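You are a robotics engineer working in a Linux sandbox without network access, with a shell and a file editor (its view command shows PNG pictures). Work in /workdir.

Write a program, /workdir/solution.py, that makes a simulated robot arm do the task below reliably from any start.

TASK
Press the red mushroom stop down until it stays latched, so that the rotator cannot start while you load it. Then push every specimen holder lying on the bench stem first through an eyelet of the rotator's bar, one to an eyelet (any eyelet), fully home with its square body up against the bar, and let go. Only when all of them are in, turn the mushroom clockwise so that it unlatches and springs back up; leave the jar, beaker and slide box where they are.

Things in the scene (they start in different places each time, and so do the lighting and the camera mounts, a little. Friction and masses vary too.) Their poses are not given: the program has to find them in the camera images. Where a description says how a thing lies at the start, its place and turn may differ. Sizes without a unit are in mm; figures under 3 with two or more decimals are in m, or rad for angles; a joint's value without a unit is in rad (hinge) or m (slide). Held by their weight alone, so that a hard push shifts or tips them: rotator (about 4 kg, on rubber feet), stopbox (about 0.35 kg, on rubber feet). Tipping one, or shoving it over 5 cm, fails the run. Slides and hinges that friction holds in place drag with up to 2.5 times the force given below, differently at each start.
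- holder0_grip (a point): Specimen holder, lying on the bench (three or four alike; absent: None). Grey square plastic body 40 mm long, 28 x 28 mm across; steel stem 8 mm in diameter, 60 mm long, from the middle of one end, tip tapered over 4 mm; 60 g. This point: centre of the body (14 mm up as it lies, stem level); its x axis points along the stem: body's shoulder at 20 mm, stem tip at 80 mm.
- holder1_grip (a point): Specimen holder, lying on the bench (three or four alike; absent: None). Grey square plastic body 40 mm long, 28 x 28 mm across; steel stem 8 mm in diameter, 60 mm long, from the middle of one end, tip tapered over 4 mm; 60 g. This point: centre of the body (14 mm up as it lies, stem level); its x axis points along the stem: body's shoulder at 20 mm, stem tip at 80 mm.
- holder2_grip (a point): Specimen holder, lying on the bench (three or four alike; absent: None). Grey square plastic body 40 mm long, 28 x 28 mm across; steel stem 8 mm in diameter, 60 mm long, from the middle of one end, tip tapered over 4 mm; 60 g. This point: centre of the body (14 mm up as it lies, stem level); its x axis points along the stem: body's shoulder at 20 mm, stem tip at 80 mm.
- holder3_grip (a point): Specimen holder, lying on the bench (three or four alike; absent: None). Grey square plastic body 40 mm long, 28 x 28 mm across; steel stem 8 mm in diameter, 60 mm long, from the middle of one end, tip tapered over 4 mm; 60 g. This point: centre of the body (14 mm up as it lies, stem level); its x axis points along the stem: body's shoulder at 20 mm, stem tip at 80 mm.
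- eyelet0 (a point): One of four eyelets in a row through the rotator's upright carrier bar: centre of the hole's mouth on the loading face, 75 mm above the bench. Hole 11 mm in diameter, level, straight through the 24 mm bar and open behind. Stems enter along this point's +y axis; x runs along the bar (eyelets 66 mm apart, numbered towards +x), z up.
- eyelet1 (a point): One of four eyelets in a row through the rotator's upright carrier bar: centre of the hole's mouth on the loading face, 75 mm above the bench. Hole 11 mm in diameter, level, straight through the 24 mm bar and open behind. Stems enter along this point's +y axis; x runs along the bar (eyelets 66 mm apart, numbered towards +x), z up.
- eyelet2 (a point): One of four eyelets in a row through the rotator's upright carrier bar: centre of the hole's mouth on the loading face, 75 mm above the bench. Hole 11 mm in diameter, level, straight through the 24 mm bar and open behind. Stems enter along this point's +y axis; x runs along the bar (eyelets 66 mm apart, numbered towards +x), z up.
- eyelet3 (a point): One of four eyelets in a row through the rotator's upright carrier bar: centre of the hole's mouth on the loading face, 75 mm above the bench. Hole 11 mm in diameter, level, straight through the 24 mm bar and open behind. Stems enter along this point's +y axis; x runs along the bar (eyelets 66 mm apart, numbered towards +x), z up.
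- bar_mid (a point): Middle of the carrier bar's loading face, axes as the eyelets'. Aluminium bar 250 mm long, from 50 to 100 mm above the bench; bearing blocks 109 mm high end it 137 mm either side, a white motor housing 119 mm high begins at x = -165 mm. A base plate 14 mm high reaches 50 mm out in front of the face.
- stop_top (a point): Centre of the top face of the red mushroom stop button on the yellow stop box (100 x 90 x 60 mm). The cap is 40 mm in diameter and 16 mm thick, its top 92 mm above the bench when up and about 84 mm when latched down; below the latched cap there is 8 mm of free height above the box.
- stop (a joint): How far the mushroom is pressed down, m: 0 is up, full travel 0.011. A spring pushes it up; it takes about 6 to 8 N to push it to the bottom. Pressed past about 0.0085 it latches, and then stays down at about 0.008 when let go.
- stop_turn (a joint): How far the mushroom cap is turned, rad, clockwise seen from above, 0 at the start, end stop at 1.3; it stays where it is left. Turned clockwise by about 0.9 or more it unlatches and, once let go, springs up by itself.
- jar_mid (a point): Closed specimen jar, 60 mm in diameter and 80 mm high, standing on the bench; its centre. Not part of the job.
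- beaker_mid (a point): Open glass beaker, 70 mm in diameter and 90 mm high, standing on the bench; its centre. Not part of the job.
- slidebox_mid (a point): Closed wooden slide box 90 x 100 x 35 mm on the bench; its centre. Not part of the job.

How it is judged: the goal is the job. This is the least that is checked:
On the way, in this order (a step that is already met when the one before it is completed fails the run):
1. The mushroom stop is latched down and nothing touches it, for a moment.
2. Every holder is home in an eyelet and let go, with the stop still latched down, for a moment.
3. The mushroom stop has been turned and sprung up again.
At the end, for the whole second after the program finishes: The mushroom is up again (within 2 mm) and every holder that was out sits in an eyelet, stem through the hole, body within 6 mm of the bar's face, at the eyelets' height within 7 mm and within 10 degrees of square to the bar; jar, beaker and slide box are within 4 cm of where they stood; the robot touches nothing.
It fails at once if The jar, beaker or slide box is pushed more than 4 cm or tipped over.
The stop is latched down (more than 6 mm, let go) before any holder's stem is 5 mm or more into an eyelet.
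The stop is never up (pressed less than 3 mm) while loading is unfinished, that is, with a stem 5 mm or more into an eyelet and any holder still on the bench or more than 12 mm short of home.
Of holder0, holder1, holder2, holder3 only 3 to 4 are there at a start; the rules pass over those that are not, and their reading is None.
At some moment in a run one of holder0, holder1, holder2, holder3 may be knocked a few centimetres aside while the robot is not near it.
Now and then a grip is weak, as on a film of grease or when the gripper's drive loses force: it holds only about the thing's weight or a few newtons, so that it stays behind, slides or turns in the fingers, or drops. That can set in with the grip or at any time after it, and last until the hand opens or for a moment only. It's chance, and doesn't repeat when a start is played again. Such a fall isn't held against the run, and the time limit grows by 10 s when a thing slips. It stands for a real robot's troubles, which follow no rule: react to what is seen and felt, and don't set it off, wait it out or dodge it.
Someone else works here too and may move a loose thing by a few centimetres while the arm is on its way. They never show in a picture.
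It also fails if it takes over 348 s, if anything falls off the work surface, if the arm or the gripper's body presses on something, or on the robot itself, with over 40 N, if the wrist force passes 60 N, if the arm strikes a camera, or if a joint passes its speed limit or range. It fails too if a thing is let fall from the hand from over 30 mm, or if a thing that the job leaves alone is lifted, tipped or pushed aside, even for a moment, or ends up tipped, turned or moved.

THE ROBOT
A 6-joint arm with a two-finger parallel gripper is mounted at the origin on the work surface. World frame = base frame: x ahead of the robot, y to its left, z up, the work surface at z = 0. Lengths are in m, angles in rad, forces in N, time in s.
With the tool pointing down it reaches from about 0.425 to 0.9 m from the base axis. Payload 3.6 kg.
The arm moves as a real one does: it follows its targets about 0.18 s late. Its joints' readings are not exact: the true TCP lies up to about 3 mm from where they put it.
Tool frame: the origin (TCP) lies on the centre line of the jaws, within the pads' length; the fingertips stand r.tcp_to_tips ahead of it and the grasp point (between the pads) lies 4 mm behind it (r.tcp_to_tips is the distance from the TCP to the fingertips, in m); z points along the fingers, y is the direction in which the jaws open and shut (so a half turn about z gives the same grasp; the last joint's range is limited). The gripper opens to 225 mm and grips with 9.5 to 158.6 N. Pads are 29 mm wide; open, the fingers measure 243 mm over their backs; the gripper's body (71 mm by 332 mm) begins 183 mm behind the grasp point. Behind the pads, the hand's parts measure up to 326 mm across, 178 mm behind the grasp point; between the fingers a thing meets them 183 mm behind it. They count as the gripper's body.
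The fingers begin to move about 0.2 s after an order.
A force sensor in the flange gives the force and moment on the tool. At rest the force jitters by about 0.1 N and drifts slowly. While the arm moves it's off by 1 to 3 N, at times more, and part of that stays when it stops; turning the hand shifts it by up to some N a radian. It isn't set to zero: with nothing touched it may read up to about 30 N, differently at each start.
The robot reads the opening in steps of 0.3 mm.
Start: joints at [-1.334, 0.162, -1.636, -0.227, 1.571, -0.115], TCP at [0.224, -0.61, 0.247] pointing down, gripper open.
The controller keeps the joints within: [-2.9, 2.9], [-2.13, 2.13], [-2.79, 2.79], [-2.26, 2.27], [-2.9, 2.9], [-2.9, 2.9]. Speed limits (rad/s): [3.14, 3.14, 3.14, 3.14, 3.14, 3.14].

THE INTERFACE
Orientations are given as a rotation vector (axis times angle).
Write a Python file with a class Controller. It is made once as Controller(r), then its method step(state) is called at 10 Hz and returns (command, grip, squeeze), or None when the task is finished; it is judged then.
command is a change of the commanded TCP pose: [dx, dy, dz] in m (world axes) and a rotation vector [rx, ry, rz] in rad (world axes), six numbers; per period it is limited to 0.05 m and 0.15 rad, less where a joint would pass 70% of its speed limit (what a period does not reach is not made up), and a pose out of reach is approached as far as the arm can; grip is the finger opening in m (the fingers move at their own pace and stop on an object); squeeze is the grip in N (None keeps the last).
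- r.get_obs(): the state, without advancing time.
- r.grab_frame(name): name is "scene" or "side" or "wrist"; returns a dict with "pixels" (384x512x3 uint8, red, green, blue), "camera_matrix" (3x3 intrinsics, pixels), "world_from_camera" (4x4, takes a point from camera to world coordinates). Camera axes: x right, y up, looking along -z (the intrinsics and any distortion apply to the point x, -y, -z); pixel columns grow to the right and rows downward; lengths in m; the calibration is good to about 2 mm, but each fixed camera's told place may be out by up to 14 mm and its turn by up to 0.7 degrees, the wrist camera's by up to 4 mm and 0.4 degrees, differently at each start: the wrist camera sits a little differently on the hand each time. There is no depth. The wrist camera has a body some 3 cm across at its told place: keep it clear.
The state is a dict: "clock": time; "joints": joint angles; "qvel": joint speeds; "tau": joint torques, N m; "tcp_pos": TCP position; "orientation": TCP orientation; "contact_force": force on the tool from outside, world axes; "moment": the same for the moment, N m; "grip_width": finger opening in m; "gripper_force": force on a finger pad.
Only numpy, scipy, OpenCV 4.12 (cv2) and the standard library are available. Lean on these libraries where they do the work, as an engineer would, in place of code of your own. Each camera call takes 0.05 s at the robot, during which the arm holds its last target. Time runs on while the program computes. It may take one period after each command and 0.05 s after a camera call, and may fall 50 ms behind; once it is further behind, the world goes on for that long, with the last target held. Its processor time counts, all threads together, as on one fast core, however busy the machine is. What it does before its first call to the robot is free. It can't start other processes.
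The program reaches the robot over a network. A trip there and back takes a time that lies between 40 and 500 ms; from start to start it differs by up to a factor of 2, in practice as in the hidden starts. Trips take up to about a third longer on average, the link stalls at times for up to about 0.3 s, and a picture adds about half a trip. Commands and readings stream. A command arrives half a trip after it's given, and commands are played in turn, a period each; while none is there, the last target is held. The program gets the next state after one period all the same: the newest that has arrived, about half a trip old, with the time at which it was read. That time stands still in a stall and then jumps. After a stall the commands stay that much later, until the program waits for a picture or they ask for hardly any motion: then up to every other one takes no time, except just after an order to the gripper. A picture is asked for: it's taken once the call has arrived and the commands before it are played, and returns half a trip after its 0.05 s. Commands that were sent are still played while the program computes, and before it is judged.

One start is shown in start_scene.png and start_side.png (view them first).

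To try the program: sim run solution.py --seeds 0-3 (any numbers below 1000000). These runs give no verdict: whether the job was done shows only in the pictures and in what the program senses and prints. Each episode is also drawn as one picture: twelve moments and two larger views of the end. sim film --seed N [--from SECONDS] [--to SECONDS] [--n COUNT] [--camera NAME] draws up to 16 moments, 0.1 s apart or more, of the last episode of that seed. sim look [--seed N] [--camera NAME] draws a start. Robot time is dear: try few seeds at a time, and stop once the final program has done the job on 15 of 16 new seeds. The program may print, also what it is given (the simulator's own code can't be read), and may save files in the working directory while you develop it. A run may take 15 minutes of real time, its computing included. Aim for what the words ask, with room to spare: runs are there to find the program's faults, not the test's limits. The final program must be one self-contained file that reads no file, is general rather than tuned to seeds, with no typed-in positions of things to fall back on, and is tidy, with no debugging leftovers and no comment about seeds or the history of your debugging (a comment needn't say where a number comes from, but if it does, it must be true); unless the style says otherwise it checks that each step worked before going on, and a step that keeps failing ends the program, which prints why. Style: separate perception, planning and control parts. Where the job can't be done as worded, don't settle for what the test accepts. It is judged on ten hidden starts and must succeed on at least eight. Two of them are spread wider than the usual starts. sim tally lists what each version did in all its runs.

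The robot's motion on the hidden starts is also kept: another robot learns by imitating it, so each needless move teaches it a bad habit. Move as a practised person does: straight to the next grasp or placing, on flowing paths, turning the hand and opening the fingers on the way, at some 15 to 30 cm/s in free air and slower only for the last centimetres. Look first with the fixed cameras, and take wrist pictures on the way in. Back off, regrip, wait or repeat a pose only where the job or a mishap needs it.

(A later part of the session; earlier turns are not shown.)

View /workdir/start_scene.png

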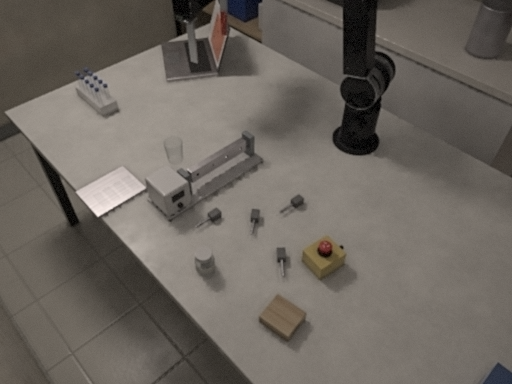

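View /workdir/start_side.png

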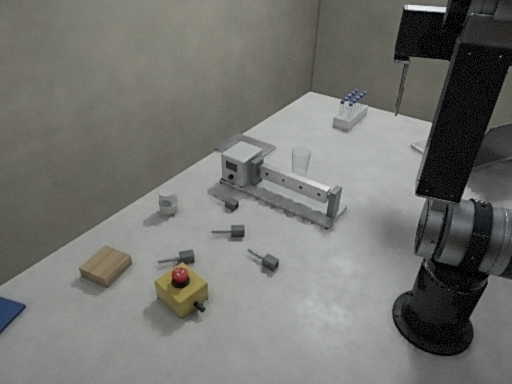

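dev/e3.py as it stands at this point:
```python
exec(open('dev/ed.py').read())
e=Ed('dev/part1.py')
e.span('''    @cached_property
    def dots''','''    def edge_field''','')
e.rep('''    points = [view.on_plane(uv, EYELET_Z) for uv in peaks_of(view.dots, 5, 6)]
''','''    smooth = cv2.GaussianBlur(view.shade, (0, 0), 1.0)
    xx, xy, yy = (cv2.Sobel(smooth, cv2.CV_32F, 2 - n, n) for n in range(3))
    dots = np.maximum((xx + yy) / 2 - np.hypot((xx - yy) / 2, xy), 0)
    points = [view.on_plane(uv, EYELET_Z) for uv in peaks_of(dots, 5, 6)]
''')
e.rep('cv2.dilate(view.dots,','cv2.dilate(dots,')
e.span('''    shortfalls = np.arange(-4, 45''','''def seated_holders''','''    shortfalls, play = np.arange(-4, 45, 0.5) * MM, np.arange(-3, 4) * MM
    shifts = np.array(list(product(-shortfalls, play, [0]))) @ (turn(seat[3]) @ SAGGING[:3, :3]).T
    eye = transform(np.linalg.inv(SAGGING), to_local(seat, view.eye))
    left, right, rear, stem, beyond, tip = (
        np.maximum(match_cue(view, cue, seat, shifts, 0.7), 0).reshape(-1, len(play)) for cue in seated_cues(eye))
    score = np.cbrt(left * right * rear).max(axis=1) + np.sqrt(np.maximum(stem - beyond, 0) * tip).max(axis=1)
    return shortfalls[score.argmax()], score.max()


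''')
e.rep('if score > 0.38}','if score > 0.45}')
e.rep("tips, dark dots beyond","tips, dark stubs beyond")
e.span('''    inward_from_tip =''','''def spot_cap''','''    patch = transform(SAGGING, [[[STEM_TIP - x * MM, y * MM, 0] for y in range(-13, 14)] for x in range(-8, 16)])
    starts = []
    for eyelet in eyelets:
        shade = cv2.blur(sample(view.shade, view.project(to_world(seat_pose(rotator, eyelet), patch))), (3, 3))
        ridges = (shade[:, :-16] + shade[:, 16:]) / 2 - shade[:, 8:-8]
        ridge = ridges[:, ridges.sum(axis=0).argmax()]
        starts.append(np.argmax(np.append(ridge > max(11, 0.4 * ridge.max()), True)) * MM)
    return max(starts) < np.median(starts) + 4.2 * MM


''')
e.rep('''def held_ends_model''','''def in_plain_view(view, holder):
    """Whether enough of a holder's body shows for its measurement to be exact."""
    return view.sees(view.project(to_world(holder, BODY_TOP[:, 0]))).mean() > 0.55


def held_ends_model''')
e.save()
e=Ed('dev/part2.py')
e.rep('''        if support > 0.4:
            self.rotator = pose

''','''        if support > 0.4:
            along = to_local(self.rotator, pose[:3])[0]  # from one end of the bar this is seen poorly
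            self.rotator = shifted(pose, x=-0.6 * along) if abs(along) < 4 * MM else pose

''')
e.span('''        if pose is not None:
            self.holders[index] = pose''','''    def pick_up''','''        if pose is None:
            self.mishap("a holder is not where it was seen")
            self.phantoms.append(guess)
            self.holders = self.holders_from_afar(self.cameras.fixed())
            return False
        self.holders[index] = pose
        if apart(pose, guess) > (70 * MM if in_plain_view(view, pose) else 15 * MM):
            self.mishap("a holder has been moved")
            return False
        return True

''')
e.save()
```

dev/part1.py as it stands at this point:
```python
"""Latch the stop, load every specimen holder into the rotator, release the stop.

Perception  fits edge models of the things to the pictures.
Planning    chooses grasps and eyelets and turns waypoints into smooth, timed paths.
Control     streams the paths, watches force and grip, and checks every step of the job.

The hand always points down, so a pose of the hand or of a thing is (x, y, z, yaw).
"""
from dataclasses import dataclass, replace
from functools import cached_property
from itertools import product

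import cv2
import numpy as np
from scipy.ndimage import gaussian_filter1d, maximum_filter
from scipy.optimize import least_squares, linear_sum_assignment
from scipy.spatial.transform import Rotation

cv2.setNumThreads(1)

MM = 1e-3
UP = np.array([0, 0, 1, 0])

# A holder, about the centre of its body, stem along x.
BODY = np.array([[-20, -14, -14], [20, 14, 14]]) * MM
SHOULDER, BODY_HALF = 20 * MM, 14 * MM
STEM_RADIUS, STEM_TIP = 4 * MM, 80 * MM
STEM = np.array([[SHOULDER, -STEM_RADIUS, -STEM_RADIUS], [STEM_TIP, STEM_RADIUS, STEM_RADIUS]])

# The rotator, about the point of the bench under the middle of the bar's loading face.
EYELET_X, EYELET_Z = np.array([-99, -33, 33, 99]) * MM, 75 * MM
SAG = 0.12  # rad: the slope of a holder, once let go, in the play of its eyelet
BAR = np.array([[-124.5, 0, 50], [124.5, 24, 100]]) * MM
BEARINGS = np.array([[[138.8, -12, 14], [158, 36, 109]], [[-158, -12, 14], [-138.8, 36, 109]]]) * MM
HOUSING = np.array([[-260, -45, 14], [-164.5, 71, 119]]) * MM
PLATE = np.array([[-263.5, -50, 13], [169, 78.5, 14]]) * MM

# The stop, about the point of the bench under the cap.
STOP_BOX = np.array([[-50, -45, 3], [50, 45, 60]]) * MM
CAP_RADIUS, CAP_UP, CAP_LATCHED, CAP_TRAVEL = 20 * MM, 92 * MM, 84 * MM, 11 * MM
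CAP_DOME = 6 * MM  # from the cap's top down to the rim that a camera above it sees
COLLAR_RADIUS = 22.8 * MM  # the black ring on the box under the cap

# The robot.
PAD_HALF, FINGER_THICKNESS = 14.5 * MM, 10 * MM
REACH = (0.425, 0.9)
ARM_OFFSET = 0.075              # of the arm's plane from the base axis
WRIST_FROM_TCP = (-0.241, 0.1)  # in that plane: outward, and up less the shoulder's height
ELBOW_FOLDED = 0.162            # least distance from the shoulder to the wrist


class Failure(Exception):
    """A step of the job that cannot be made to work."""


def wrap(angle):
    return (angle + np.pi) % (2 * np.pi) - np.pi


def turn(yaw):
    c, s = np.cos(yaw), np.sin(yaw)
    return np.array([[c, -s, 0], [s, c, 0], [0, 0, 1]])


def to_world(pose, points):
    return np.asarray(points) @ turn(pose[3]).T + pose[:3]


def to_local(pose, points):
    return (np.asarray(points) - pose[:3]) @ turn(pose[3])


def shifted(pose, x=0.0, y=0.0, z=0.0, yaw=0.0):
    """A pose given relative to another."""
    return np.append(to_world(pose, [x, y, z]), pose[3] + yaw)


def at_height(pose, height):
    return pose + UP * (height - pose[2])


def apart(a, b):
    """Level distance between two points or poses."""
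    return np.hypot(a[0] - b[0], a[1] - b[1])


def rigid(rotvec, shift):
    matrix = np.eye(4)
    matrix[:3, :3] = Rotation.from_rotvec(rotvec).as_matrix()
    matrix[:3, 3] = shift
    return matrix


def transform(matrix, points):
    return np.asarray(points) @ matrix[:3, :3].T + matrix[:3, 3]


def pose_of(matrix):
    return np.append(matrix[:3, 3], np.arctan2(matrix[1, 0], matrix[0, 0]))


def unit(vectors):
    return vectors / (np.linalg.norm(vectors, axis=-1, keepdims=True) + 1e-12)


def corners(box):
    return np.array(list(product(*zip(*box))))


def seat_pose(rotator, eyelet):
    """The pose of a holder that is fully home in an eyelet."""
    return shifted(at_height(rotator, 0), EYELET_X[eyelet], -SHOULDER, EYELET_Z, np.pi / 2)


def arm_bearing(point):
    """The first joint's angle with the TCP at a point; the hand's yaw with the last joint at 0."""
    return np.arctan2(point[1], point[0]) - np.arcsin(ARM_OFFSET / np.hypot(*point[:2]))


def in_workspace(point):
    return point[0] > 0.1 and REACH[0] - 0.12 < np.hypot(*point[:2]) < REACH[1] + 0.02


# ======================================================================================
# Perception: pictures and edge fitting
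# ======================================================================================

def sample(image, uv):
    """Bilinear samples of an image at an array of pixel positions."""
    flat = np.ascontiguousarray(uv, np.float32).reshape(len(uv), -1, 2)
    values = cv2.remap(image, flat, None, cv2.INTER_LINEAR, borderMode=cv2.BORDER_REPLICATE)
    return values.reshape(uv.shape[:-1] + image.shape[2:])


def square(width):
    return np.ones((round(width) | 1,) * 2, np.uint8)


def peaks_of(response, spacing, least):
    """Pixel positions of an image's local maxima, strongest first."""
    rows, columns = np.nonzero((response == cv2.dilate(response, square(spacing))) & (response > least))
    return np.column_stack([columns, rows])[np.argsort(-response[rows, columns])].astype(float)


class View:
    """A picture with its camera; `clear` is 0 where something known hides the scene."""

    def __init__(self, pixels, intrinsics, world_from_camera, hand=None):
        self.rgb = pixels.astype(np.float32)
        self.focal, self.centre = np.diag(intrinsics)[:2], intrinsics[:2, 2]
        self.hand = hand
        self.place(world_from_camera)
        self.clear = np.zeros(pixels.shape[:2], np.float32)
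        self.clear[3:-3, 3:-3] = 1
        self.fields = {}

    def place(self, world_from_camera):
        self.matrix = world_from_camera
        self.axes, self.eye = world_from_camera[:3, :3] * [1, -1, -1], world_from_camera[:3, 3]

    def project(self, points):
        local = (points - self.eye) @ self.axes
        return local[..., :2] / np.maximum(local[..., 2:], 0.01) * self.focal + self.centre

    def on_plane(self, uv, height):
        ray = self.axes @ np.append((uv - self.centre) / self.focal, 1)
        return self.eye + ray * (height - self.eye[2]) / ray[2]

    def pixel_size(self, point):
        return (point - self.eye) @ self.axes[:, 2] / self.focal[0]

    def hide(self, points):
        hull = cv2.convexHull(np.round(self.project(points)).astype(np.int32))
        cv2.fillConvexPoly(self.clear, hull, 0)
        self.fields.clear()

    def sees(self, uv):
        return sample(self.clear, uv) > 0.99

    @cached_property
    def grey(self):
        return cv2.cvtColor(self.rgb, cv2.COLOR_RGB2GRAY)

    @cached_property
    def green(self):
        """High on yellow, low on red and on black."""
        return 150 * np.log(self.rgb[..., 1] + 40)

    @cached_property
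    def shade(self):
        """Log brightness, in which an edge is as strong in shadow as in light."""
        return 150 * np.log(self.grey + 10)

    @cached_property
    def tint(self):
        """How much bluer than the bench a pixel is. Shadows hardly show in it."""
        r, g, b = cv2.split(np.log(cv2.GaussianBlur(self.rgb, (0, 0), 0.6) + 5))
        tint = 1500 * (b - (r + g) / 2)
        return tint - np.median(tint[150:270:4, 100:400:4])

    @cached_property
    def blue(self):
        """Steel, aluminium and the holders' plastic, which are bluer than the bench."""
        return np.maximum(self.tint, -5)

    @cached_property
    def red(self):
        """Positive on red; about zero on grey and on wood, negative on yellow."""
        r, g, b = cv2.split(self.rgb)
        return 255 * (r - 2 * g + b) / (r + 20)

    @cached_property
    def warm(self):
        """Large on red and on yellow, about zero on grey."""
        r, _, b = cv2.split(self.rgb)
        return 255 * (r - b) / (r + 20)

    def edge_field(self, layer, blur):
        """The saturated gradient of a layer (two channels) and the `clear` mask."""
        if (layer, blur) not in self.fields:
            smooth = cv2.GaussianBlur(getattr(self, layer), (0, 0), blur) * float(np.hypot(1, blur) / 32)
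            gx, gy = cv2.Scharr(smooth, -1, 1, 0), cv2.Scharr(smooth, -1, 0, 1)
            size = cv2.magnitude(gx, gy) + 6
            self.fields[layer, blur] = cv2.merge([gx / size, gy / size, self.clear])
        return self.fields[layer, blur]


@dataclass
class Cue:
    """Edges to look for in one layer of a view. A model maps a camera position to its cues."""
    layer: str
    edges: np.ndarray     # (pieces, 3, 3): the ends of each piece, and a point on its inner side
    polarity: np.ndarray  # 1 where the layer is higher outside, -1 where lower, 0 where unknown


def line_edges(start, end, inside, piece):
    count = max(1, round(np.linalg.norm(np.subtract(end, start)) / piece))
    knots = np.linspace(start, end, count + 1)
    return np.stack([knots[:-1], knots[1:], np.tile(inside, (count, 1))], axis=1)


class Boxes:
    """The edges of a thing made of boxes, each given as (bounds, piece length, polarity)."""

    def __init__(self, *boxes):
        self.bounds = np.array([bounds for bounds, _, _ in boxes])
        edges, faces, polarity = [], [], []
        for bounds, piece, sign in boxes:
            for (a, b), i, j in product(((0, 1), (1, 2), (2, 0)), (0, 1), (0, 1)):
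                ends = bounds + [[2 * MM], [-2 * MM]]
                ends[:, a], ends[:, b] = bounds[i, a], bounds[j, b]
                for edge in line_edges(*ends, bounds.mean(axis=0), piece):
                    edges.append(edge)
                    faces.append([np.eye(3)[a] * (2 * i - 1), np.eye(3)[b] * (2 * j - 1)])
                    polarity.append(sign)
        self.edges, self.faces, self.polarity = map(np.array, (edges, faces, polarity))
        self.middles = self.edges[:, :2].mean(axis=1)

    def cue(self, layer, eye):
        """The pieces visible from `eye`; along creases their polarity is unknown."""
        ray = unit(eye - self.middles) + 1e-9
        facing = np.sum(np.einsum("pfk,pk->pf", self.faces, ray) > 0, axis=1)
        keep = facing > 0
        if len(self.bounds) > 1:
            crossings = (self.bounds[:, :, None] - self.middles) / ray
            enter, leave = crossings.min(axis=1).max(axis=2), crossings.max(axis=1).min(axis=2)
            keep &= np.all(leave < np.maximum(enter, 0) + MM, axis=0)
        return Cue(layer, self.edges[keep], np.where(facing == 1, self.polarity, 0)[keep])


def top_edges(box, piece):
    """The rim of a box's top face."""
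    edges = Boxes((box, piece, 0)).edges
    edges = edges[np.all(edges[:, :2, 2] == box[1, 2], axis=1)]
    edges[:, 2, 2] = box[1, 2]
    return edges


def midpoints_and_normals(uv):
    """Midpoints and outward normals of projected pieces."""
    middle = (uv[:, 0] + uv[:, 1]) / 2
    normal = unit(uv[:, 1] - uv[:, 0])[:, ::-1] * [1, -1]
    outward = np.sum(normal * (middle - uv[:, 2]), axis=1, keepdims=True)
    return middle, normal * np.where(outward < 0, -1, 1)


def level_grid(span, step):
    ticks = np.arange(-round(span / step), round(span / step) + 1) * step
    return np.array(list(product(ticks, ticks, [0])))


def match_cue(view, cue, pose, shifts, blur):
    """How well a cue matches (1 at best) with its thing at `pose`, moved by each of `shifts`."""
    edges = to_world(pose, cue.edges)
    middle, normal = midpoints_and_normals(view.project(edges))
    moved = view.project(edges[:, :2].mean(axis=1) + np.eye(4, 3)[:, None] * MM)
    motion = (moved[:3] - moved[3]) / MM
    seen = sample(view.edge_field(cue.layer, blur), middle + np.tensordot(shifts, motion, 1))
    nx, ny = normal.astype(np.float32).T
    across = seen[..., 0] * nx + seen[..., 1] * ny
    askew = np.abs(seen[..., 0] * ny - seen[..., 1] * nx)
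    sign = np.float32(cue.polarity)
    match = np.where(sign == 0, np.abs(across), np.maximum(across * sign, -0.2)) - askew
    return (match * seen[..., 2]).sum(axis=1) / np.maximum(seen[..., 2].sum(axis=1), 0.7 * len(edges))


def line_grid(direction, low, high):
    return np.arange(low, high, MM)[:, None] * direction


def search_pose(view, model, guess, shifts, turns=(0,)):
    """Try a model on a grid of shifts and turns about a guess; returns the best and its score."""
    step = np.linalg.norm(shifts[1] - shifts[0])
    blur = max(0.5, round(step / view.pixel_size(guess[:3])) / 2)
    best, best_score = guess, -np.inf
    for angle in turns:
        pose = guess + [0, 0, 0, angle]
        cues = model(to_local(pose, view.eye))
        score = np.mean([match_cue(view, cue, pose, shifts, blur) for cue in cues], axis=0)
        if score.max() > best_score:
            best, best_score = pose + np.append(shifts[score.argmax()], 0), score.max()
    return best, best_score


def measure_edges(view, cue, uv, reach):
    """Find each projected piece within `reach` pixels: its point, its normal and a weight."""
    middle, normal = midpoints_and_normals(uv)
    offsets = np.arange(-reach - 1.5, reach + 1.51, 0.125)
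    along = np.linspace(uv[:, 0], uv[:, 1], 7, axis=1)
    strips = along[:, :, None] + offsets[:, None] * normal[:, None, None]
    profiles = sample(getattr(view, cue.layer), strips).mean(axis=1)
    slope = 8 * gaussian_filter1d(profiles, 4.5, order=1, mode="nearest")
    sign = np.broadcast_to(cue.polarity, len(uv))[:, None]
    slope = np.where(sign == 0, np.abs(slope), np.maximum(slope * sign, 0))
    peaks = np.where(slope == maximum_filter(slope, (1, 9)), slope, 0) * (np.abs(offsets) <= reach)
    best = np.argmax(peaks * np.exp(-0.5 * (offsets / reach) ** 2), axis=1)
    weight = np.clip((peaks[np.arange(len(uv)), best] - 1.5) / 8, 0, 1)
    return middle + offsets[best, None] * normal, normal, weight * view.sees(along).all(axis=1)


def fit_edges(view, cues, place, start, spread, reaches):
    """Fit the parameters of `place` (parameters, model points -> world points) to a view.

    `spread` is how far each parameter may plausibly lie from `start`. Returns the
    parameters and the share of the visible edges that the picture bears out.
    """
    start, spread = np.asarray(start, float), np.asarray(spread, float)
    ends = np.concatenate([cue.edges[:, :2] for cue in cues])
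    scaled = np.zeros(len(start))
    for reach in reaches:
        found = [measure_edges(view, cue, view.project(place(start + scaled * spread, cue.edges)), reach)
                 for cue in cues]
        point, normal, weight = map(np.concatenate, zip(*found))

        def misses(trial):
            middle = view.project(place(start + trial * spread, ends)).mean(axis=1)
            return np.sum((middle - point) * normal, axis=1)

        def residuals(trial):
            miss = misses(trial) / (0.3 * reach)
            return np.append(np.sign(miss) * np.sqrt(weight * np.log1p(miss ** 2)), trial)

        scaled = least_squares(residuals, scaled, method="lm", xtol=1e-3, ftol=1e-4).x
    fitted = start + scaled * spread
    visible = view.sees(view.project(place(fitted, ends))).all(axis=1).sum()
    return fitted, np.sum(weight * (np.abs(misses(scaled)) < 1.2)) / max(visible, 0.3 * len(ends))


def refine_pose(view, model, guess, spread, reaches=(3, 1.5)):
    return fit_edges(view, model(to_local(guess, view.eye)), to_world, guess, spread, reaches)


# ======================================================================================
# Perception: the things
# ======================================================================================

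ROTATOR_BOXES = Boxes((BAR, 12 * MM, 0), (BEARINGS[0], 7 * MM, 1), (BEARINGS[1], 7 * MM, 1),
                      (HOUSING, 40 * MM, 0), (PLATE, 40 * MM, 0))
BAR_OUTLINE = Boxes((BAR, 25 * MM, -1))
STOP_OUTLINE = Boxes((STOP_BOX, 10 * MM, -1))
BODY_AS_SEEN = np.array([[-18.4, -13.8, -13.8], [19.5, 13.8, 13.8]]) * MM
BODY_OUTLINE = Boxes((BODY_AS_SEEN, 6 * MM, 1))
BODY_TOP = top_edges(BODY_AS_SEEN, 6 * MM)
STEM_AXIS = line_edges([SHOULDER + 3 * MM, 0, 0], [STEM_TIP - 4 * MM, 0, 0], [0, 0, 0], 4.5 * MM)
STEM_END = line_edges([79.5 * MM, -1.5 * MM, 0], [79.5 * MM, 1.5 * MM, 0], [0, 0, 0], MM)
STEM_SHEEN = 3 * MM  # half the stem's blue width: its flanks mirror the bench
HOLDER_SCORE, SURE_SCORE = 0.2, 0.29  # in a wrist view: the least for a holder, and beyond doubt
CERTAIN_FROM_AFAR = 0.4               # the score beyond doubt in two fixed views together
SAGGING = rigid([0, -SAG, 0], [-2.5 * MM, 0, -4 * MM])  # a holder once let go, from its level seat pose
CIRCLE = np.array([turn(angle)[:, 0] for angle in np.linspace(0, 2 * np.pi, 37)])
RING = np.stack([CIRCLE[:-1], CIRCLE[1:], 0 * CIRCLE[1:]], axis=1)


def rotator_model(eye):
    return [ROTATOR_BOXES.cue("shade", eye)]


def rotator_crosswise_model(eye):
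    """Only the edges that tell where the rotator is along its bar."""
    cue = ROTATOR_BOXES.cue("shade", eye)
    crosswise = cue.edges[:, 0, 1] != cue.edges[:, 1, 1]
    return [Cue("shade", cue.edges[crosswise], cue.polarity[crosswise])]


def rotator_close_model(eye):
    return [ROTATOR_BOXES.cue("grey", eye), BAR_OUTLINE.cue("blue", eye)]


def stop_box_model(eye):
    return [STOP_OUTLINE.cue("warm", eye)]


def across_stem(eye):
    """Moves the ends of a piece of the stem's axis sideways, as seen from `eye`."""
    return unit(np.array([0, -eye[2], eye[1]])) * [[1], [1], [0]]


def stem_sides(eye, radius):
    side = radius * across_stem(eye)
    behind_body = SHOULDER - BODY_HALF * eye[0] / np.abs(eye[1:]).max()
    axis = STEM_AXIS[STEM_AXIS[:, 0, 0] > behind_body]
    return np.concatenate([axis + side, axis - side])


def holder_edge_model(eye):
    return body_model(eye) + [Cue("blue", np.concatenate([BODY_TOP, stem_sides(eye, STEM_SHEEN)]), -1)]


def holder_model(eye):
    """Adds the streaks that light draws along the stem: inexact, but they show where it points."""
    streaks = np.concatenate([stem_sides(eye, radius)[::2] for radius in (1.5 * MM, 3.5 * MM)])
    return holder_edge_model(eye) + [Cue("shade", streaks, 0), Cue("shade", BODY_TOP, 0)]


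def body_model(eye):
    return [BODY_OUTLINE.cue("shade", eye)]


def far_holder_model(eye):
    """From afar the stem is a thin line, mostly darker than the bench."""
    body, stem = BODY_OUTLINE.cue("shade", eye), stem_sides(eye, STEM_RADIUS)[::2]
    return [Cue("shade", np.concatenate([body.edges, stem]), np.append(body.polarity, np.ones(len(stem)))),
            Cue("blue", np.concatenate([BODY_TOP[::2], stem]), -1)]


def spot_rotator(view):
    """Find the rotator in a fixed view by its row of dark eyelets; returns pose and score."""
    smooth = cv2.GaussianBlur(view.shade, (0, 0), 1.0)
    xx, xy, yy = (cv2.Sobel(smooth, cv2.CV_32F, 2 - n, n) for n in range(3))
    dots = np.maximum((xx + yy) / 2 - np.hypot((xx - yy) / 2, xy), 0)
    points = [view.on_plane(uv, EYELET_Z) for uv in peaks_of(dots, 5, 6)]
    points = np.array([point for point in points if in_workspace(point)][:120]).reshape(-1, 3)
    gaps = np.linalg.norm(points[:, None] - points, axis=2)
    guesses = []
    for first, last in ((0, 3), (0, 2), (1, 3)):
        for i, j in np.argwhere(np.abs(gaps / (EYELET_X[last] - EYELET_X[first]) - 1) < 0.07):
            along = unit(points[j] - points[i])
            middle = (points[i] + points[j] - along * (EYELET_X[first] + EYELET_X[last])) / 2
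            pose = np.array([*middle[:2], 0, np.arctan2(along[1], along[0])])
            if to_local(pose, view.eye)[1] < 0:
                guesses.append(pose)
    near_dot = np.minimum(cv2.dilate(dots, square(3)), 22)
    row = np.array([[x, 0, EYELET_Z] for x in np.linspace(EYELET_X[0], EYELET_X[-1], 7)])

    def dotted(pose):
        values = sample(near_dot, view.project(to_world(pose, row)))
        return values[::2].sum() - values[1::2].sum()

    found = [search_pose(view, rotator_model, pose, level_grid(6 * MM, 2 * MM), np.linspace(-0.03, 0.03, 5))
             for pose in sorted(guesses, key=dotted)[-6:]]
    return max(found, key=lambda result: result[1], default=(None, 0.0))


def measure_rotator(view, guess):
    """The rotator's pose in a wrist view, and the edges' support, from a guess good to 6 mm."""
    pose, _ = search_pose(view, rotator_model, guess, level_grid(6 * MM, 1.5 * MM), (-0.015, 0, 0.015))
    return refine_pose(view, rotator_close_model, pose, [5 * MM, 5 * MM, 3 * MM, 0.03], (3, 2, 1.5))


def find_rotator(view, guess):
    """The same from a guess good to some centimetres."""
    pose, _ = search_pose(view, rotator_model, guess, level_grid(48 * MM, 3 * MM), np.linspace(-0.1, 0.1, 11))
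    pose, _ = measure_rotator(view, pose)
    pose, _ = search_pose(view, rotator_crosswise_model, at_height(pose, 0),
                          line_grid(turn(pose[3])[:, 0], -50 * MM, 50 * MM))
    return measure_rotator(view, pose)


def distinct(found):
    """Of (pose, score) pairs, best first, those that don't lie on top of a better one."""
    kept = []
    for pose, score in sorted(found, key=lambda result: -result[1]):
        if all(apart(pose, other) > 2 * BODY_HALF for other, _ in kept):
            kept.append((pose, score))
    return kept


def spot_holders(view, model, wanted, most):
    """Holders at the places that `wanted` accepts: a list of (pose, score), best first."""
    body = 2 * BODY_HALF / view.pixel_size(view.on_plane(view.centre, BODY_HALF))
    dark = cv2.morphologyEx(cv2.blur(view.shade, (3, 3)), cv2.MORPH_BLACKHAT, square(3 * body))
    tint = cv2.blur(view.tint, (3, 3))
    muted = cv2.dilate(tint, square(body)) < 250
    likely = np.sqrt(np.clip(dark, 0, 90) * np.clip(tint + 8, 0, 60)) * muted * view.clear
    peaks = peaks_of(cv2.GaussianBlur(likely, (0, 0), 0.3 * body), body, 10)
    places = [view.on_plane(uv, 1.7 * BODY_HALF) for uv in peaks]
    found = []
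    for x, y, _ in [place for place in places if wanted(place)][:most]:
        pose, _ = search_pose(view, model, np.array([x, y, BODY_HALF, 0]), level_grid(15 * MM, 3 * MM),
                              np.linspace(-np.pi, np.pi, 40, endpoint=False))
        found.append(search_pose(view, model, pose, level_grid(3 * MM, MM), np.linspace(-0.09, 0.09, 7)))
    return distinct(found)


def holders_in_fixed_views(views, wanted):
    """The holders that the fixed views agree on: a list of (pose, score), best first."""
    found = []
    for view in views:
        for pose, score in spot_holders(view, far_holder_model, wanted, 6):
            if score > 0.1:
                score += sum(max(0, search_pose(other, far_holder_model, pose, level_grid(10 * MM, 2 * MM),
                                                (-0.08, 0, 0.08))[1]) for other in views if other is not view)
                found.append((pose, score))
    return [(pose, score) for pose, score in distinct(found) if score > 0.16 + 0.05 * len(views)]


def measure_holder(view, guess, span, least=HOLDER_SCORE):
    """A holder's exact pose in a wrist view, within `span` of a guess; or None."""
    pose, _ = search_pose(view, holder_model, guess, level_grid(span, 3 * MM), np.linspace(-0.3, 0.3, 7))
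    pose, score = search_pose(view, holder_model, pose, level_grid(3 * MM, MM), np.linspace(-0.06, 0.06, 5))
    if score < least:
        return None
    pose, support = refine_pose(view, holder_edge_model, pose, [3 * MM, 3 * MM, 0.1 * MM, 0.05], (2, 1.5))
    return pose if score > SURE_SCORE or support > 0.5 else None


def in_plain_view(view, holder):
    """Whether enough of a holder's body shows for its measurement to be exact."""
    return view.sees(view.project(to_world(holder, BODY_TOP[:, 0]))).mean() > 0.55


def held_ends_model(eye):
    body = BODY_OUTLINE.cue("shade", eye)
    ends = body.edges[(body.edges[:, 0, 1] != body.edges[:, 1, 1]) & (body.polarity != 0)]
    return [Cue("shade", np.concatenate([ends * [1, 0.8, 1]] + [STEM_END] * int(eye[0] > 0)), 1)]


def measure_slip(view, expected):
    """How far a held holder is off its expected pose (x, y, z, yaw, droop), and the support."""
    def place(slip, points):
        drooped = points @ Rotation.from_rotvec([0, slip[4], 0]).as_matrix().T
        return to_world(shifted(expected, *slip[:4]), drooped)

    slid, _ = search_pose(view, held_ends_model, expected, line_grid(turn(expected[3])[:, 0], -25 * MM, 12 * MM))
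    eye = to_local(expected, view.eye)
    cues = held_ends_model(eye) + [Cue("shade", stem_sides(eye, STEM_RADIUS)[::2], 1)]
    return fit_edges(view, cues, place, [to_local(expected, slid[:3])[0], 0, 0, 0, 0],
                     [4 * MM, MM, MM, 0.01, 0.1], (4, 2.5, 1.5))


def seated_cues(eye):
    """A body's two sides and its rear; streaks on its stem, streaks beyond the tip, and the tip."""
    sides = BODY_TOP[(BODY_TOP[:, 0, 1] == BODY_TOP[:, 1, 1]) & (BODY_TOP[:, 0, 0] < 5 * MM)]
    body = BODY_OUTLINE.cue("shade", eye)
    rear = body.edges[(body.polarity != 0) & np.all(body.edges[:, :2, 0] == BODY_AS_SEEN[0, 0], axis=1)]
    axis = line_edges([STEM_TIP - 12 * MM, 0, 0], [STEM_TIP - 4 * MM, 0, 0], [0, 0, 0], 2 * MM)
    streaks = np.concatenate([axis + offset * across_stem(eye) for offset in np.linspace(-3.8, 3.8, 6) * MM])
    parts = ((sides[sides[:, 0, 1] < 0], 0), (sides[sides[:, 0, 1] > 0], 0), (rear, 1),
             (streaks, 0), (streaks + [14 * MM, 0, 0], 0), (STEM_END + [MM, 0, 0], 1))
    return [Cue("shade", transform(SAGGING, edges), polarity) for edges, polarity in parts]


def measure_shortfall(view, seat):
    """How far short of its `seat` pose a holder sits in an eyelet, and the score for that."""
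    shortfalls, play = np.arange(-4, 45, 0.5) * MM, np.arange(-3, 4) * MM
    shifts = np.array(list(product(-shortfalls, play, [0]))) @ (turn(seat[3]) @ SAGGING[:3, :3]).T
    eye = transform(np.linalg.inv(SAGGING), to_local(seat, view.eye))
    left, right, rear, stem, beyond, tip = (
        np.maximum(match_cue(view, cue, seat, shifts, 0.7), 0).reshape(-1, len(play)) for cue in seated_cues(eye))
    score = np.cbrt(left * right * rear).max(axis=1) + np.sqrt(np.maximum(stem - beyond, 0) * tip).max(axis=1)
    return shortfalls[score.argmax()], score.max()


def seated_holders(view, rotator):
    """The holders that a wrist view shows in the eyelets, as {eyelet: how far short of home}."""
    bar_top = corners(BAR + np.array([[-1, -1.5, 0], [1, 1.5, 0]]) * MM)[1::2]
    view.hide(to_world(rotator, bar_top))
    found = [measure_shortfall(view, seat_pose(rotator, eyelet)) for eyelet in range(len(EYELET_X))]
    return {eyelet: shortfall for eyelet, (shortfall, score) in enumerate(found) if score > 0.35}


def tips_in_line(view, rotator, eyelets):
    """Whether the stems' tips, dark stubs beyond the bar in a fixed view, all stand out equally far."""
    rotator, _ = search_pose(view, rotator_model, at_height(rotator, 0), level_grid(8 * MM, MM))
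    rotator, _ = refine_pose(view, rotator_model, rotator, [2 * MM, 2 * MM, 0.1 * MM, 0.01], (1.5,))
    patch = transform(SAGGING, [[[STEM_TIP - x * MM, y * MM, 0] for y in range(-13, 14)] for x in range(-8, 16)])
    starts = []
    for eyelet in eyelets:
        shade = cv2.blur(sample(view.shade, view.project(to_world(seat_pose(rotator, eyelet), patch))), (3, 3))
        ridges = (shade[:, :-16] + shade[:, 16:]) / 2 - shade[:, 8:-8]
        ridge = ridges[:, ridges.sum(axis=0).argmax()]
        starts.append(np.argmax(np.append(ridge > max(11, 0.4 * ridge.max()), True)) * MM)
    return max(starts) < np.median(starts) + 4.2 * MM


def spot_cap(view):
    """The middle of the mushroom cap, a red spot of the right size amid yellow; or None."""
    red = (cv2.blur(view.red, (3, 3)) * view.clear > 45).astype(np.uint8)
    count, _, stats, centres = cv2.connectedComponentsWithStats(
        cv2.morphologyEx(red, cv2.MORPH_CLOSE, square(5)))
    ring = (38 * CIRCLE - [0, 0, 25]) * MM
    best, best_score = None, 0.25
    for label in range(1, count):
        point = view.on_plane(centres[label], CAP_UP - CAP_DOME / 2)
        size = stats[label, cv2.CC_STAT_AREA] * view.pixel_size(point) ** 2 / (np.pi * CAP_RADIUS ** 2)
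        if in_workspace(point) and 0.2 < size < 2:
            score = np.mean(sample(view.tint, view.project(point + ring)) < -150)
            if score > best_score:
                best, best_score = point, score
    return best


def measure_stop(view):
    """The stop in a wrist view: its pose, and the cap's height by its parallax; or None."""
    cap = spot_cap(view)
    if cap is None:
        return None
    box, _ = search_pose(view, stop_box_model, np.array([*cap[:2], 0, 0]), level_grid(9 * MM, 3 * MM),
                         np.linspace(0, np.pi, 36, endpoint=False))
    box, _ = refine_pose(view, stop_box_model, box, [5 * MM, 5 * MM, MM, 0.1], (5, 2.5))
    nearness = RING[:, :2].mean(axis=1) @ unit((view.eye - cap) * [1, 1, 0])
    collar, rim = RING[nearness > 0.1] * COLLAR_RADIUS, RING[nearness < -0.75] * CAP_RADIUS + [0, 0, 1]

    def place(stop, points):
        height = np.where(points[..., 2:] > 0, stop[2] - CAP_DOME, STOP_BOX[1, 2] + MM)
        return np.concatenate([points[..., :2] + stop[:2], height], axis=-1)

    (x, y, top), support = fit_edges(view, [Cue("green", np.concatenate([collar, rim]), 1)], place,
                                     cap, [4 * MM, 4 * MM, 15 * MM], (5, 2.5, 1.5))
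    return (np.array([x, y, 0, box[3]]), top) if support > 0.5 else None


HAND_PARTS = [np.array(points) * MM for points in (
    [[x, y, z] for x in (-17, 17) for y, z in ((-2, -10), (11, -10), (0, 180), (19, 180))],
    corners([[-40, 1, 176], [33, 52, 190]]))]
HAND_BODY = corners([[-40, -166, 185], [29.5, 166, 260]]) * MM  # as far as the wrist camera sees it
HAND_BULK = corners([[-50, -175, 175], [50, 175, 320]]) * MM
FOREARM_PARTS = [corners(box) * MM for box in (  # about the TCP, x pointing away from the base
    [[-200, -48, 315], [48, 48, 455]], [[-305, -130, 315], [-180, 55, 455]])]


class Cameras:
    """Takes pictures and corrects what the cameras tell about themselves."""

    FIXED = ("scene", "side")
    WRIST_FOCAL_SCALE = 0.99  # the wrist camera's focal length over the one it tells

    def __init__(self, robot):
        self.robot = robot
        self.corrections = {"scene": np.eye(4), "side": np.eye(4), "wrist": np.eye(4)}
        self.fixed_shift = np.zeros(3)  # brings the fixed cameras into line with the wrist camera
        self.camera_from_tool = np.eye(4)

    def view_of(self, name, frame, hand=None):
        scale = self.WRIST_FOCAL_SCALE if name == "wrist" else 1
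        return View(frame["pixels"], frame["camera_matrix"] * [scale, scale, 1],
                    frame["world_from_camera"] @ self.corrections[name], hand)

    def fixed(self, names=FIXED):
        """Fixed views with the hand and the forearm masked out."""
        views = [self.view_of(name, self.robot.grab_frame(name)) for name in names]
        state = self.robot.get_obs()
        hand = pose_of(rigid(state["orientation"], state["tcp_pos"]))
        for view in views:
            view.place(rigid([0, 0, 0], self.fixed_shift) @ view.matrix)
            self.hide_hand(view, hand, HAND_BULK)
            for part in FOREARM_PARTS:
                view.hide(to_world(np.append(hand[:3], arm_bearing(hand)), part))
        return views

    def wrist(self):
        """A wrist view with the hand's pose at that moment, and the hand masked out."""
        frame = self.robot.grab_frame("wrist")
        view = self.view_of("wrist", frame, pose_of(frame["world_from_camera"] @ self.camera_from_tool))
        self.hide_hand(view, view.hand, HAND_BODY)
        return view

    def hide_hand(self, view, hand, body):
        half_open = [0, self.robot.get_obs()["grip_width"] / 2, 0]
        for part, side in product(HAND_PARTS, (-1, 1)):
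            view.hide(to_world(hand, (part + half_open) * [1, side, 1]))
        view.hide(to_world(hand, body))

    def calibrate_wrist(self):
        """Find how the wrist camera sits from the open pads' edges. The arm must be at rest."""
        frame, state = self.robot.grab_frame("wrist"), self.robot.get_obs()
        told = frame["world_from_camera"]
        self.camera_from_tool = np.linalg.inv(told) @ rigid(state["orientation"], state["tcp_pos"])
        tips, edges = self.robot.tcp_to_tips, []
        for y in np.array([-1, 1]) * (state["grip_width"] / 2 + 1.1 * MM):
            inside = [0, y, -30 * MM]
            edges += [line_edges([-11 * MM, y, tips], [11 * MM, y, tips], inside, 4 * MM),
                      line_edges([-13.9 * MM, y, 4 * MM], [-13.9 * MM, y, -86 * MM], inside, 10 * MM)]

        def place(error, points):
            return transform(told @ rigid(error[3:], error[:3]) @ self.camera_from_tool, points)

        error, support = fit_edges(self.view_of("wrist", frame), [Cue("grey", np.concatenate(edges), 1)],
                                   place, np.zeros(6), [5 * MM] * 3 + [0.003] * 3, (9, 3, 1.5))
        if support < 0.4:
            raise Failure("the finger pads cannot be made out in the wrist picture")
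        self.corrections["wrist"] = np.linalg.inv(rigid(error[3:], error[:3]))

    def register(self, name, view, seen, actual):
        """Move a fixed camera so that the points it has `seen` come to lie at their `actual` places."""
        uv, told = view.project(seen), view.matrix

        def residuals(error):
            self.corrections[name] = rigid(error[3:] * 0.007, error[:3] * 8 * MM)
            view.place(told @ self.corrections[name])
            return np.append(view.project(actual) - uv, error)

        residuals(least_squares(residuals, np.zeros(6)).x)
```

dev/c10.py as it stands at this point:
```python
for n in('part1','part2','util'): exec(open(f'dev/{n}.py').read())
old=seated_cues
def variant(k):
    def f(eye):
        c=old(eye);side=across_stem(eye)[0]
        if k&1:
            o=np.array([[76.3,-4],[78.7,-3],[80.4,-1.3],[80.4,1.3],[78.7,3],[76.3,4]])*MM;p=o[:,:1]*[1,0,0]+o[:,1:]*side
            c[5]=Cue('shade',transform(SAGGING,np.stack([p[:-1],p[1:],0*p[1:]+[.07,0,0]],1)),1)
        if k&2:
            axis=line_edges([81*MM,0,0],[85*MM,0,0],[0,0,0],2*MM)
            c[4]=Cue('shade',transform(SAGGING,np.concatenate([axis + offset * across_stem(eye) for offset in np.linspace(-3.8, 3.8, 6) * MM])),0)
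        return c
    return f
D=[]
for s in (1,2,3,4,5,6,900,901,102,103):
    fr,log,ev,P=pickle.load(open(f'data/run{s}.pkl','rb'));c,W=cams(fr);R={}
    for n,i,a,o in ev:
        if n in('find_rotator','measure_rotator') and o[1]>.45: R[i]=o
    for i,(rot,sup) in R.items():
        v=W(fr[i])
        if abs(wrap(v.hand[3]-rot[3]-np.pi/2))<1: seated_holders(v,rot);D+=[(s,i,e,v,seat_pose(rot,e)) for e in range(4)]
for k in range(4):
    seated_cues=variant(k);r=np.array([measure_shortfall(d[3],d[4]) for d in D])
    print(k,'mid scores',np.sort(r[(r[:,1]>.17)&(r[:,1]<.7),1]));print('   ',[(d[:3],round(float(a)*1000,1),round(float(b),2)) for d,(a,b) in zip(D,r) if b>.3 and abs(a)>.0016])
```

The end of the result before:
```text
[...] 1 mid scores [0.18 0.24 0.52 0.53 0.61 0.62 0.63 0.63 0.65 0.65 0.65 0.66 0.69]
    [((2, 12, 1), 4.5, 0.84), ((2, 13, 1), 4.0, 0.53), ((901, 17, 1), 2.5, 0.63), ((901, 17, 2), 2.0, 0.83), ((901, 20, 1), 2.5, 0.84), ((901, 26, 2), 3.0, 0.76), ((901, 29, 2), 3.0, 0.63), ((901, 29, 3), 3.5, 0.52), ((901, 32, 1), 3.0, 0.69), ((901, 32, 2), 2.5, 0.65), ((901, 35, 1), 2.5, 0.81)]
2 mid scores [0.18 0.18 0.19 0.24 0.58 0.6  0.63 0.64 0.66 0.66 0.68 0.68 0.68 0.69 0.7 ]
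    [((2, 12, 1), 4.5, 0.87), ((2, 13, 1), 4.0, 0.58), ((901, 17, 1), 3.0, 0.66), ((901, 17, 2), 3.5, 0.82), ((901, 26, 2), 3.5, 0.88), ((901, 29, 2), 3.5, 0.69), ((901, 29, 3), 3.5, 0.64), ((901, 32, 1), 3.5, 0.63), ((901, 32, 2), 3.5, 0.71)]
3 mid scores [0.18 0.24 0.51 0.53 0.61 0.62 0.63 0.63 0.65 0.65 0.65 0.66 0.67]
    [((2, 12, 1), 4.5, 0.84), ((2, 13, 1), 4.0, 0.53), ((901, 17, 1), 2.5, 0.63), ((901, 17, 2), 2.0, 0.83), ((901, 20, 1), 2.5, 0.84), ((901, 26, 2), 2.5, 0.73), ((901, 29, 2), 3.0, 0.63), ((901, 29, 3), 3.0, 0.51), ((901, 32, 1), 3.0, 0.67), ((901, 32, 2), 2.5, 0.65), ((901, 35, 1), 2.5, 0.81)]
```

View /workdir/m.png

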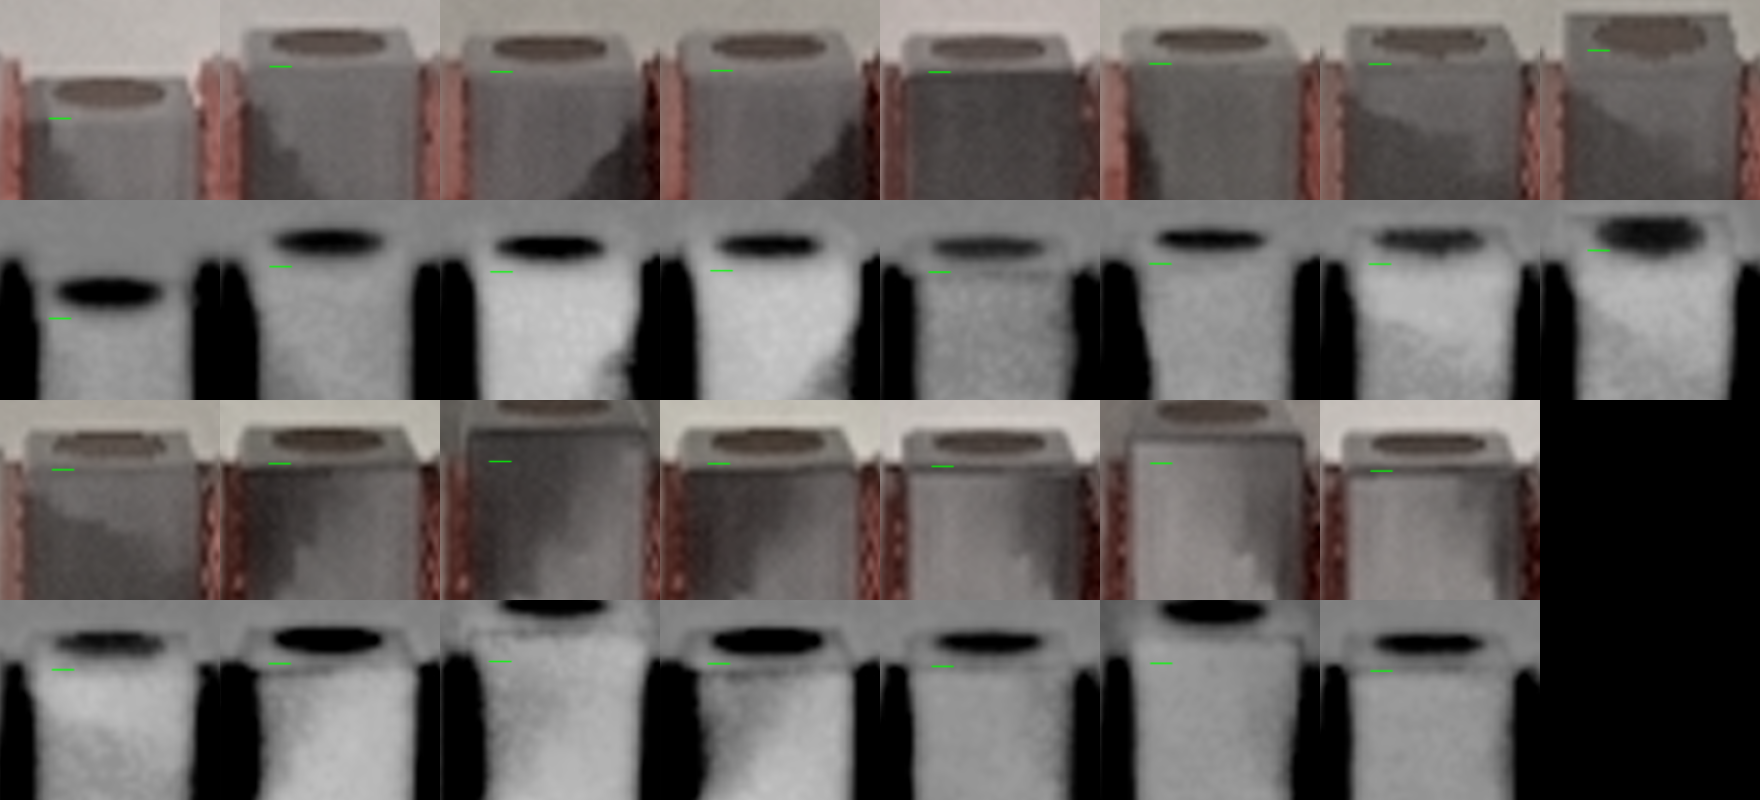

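```bash
cd /workdir && python3 - <<'E'
exec(open('dev/ed.py').read())
e=Ed('dev/part1.py')
e.rep('''    @cached_property
    def tint''','''    @cached_property
    def matte(self):
        """The shade without thin highlights, so that a steel stem is dark all over."""
        return cv2.morphologyEx(self.shade, cv2.MORPH_OPEN, square(7))

    @cached_property
    def tint''')
e.save()
s=open('dev/c10.py').read()
s=s.replace("        if k&2:","        c[5]=replace(c[5],layer='matte')\n        if k&2:").replace("range(4):\n    seated_cues","range(2):\n    seated_cues")
s=s.replace("print('   ',[","print('   ',r[r[:,1]>.4,0].mean()*1000,[")
open('dev/c10.py','w').write(s)
E
python3 dev/c10.py
cat > dev/c11.py <<'E'
for n in('part1','part2','util'): exec(open(f'dev/{n}.py').read())
for s in (1,2,3,4,5,6,900,901,102,103):
    fr,log,ev,P=pickle.load(open(f'data/run{s}.pkl','rb'));c,W=cams(fr);out=[]
    for n,i,a,o in ev:
        if n=='measure_slip':
            v=W(fr[i]);ex=a[0];eye=to_local(ex,v.eye);v.shade=v.matte
            r,su=measure_slip(v,ex)
            out.append('%s %.0f>%.0f %.1f>%.1f %.2f>%.2f'%('FB'[int(eye[0]<0)],o[0][4]*1000,r[4]*1000,(o[0][1]+.08*o[0][3])*1000,(r[1]+.08*r[3])*1000,o[1],su))
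    print(s,' | '.join(out))
E
python3 dev/c11.py
```

```text
0 mid scores [0.18 0.18 0.19 0.24 0.61 0.63 0.65 0.68 0.68 0.68 0.69 0.69]
    0.7058823529411765 [((2, 12, 1), 4.5, 0.88), ((2, 13, 1), 5.0, 0.61), ((901, 17, 1), 2.5, 0.77), ((901, 26, 2), 3.5, 0.93), ((901, 29, 1), 2.0, 0.71), ((901, 29, 2), 3.5, 0.75), ((901, 29, 3), 4.5, 0.63), ((901, 32, 1), 3.0, 0.78), ((901, 32, 2), 4.0, 0.68)]
1 mid scores [0.18 0.24 0.61 0.65]
    0.6078431372549019 [((2, 12, 1), 5.0, 0.92), ((2, 13, 1), 5.0, 0.61), ((901, 17, 2), 2.0, 1.0), ((901, 26, 2), 3.5, 0.93), ((901, 29, 1), 2.0, 0.86), ((901, 29, 2), 4.0, 0.79), ((901, 29, 3), 3.0, 0.65), ((901, 32, 1), 2.0, 0.95), ((901, 32, 2), 2.0, 0.87)]
1 F 137>148 0.6>0.6 0.94>0.91 | F 3>13 0.4>0.4 0.98>0.97 | F 4>4 0.6>0.6 0.98>0.98 | B 1>-10 -0.6>-0.5 1.00>0.98 | B 6>-0 -0.4>-0.4 0.97>0.97
2 F -1>-18 -0.2>-0.1 1.05>1.00 | F 41>45 -0.4>-0.4 1.00>1.00 | F 0>4 0.5>0.4 1.00>1.00 | F -13>-19 0.0>-0.0 1.00>1.00
3 F 22>33 0.1>-0.0 1.00>1.00 | F -2>5 0.1>0.1 1.00>1.00 | B -35>-43 -0.4>-0.4 0.97>0.97 | B -23>-17 -0.0>0.0 0.99>0.99
4 F -9>7 0.4>0.4 0.97>0.89 | B -2>-10 -0.7>-0.5 0.85>0.80 | F 6>11 -0.3>-0.4 0.81>0.85
5 B 1>-20 -0.7>-0.7 0.98>0.88 | F 13>21 0.6>0.5 1.00>1.00 | F -5>-0 0.3>0.1 1.00>0.96 | F 193>128 0.3>0.4 0.87>0.86 | F 0>14 0.3>0.3 0.95>0.96
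6 F 5>19 -0.2>-0.2 0.99>1.00 | F -2>4 -0.4>-0.3 0.90>0.91 | F 1>8 -0.2>-0.2 0.99>0.96 | F -20>-1 -0.0>-0.1 0.99>0.99
900 F 21>5 0.3>0.4 1.00>0.92 | F -5>6 0.4>0.4 0.96>0.93 | F -9>-0 0.5>0.5 1.00>0.98 | B -4>-8 -0.2>-0.3 0.99>0.93 | B 15>11 -1.1>-1.1 1.00>1.00 | F -14>-7 0.0>0.1 1.00>1.00 | B -5>-13 0.4>0.3 0.91>0.89
901 F 33>36 0.1>0.2 0.90>0.94 | F 38>40 0.5>0.5 0.83>0.86 | F 36>39 0.2>0.3 0.86>0.86 | B -17>12 -0.8>-0.7 0.60>0.52 | B -49>-57 -0.5>-0.3 0.67>0.64 | B -32>6 -0.8>-0.6 0.74>0.68
102 B 5>18 -0.5>-0.4 0.56>0.63 | B -67>28 -0.5>-0.1 0.66>0.47 | F -27>-22 1.0>1.0 0.85>0.90 | B 30>13 -0.1>-0.3 0.57>0.61 | F -20>-8 0.1>-0.0 0.87>0.87
103 F 71>73 0.7>0.7 0.95>0.95 | F -2>6 0.4>0.4 0.95>0.95 | F 8>20 0.8>0.8 0.96>0.96
```

```bash
cd /workdir && python3 - <<'E'
exec(open('dev/ed.py').read())
e=Ed('dev/part1.py')
e.span('''    score = np.cbrt(left''','''def seated_holders''','''    by_body = np.cbrt(left * right * rear).max(axis=1)
    by_tip = np.sqrt(np.maximum(stem - beyond, 0) * tip).max(axis=1)
    best = np.argmax(by_tip if by_tip.max() > 0.3 else by_tip + by_body)  # shadows can pass for the rear edge
    return shortfalls[best], by_tip[best] + by_body[best]


''')
e.save()
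s=open('dev/c10.py').read()
s=s.replace("        c[5]=replace(c[5],layer='matte')\n        if k&2:","        if k&2: c[5]=replace(c[5],layer='matte')\n        if k&4:").replace("range(2):\n    seated_cues","range(4):\n    seated_cues")
open('dev/c10.py','w').write(s)
E
python3 dev/c10.py
```

```text
0 mid scores [0.18 0.18 0.19 0.24 0.39 0.41 0.43 0.53 0.57 0.58 0.59 0.59 0.6  0.64 0.64 0.65 0.65 0.65 0.66 0.66 0.67 0.68 0.68 0.69]
    0.04455445544554456 [((2, 12, 1), 4.0, 0.85), ((2, 13, 1), 4.0, 0.58), ((901, 26, 2), 3.5, 0.89), ((901, 29, 3), 3.5, 0.64), ((901, 35, 3), 3.5, 0.65)]
1 mid scores [0.18 0.24 0.33 0.36 0.38 0.39 0.39 0.51 0.53 0.53 0.58 0.58 0.59 0.59 0.61 0.61 0.62 0.64 0.64 0.65 0.67 0.67 0.69 0.7  0.7 ]
    -0.051546391752577324 [((2, 12, 1), 4.0, 0.84), ((2, 13, 1), 4.0, 0.53), ((901, 32, 0), 4.0, 0.33), ((901, 32, 1), 3.0, 0.69)]
2 mid scores [0.18 0.18 0.19 0.24 0.46 0.48 0.5  0.5  0.52 0.52 0.53 0.53 0.53 0.54 0.58 0.61 0.61 0.63 0.65 0.67 0.67 0.68 0.68 0.69 0.69 0.7 ]
    0.7058823529411765 [((2, 10, 1), 2.0, 0.9), ((2, 10, 2), 2.0, 1.0), ((2, 12, 1), 4.5, 0.88), ((2, 13, 1), 5.0, 0.61), ((3, 17, 0), 2.0, 0.94), ((5, 8, 2), 2.0, 1.14), ((6, 13, 0), 4.0, 0.48), ((901, 29, 0), 4.0, 0.53), ((901, 35, 0), 3.0, 0.58)]
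3 mid scores [0.18 0.24 0.5  0.51 0.54 0.55 0.57 0.59 0.61 0.61 0.65 0.65 0.66 0.7  0.7 ]
    0.6568627450980393 [((2, 12, 1), 4.5, 0.91), ((2, 13, 1), 5.0, 0.61)]
```

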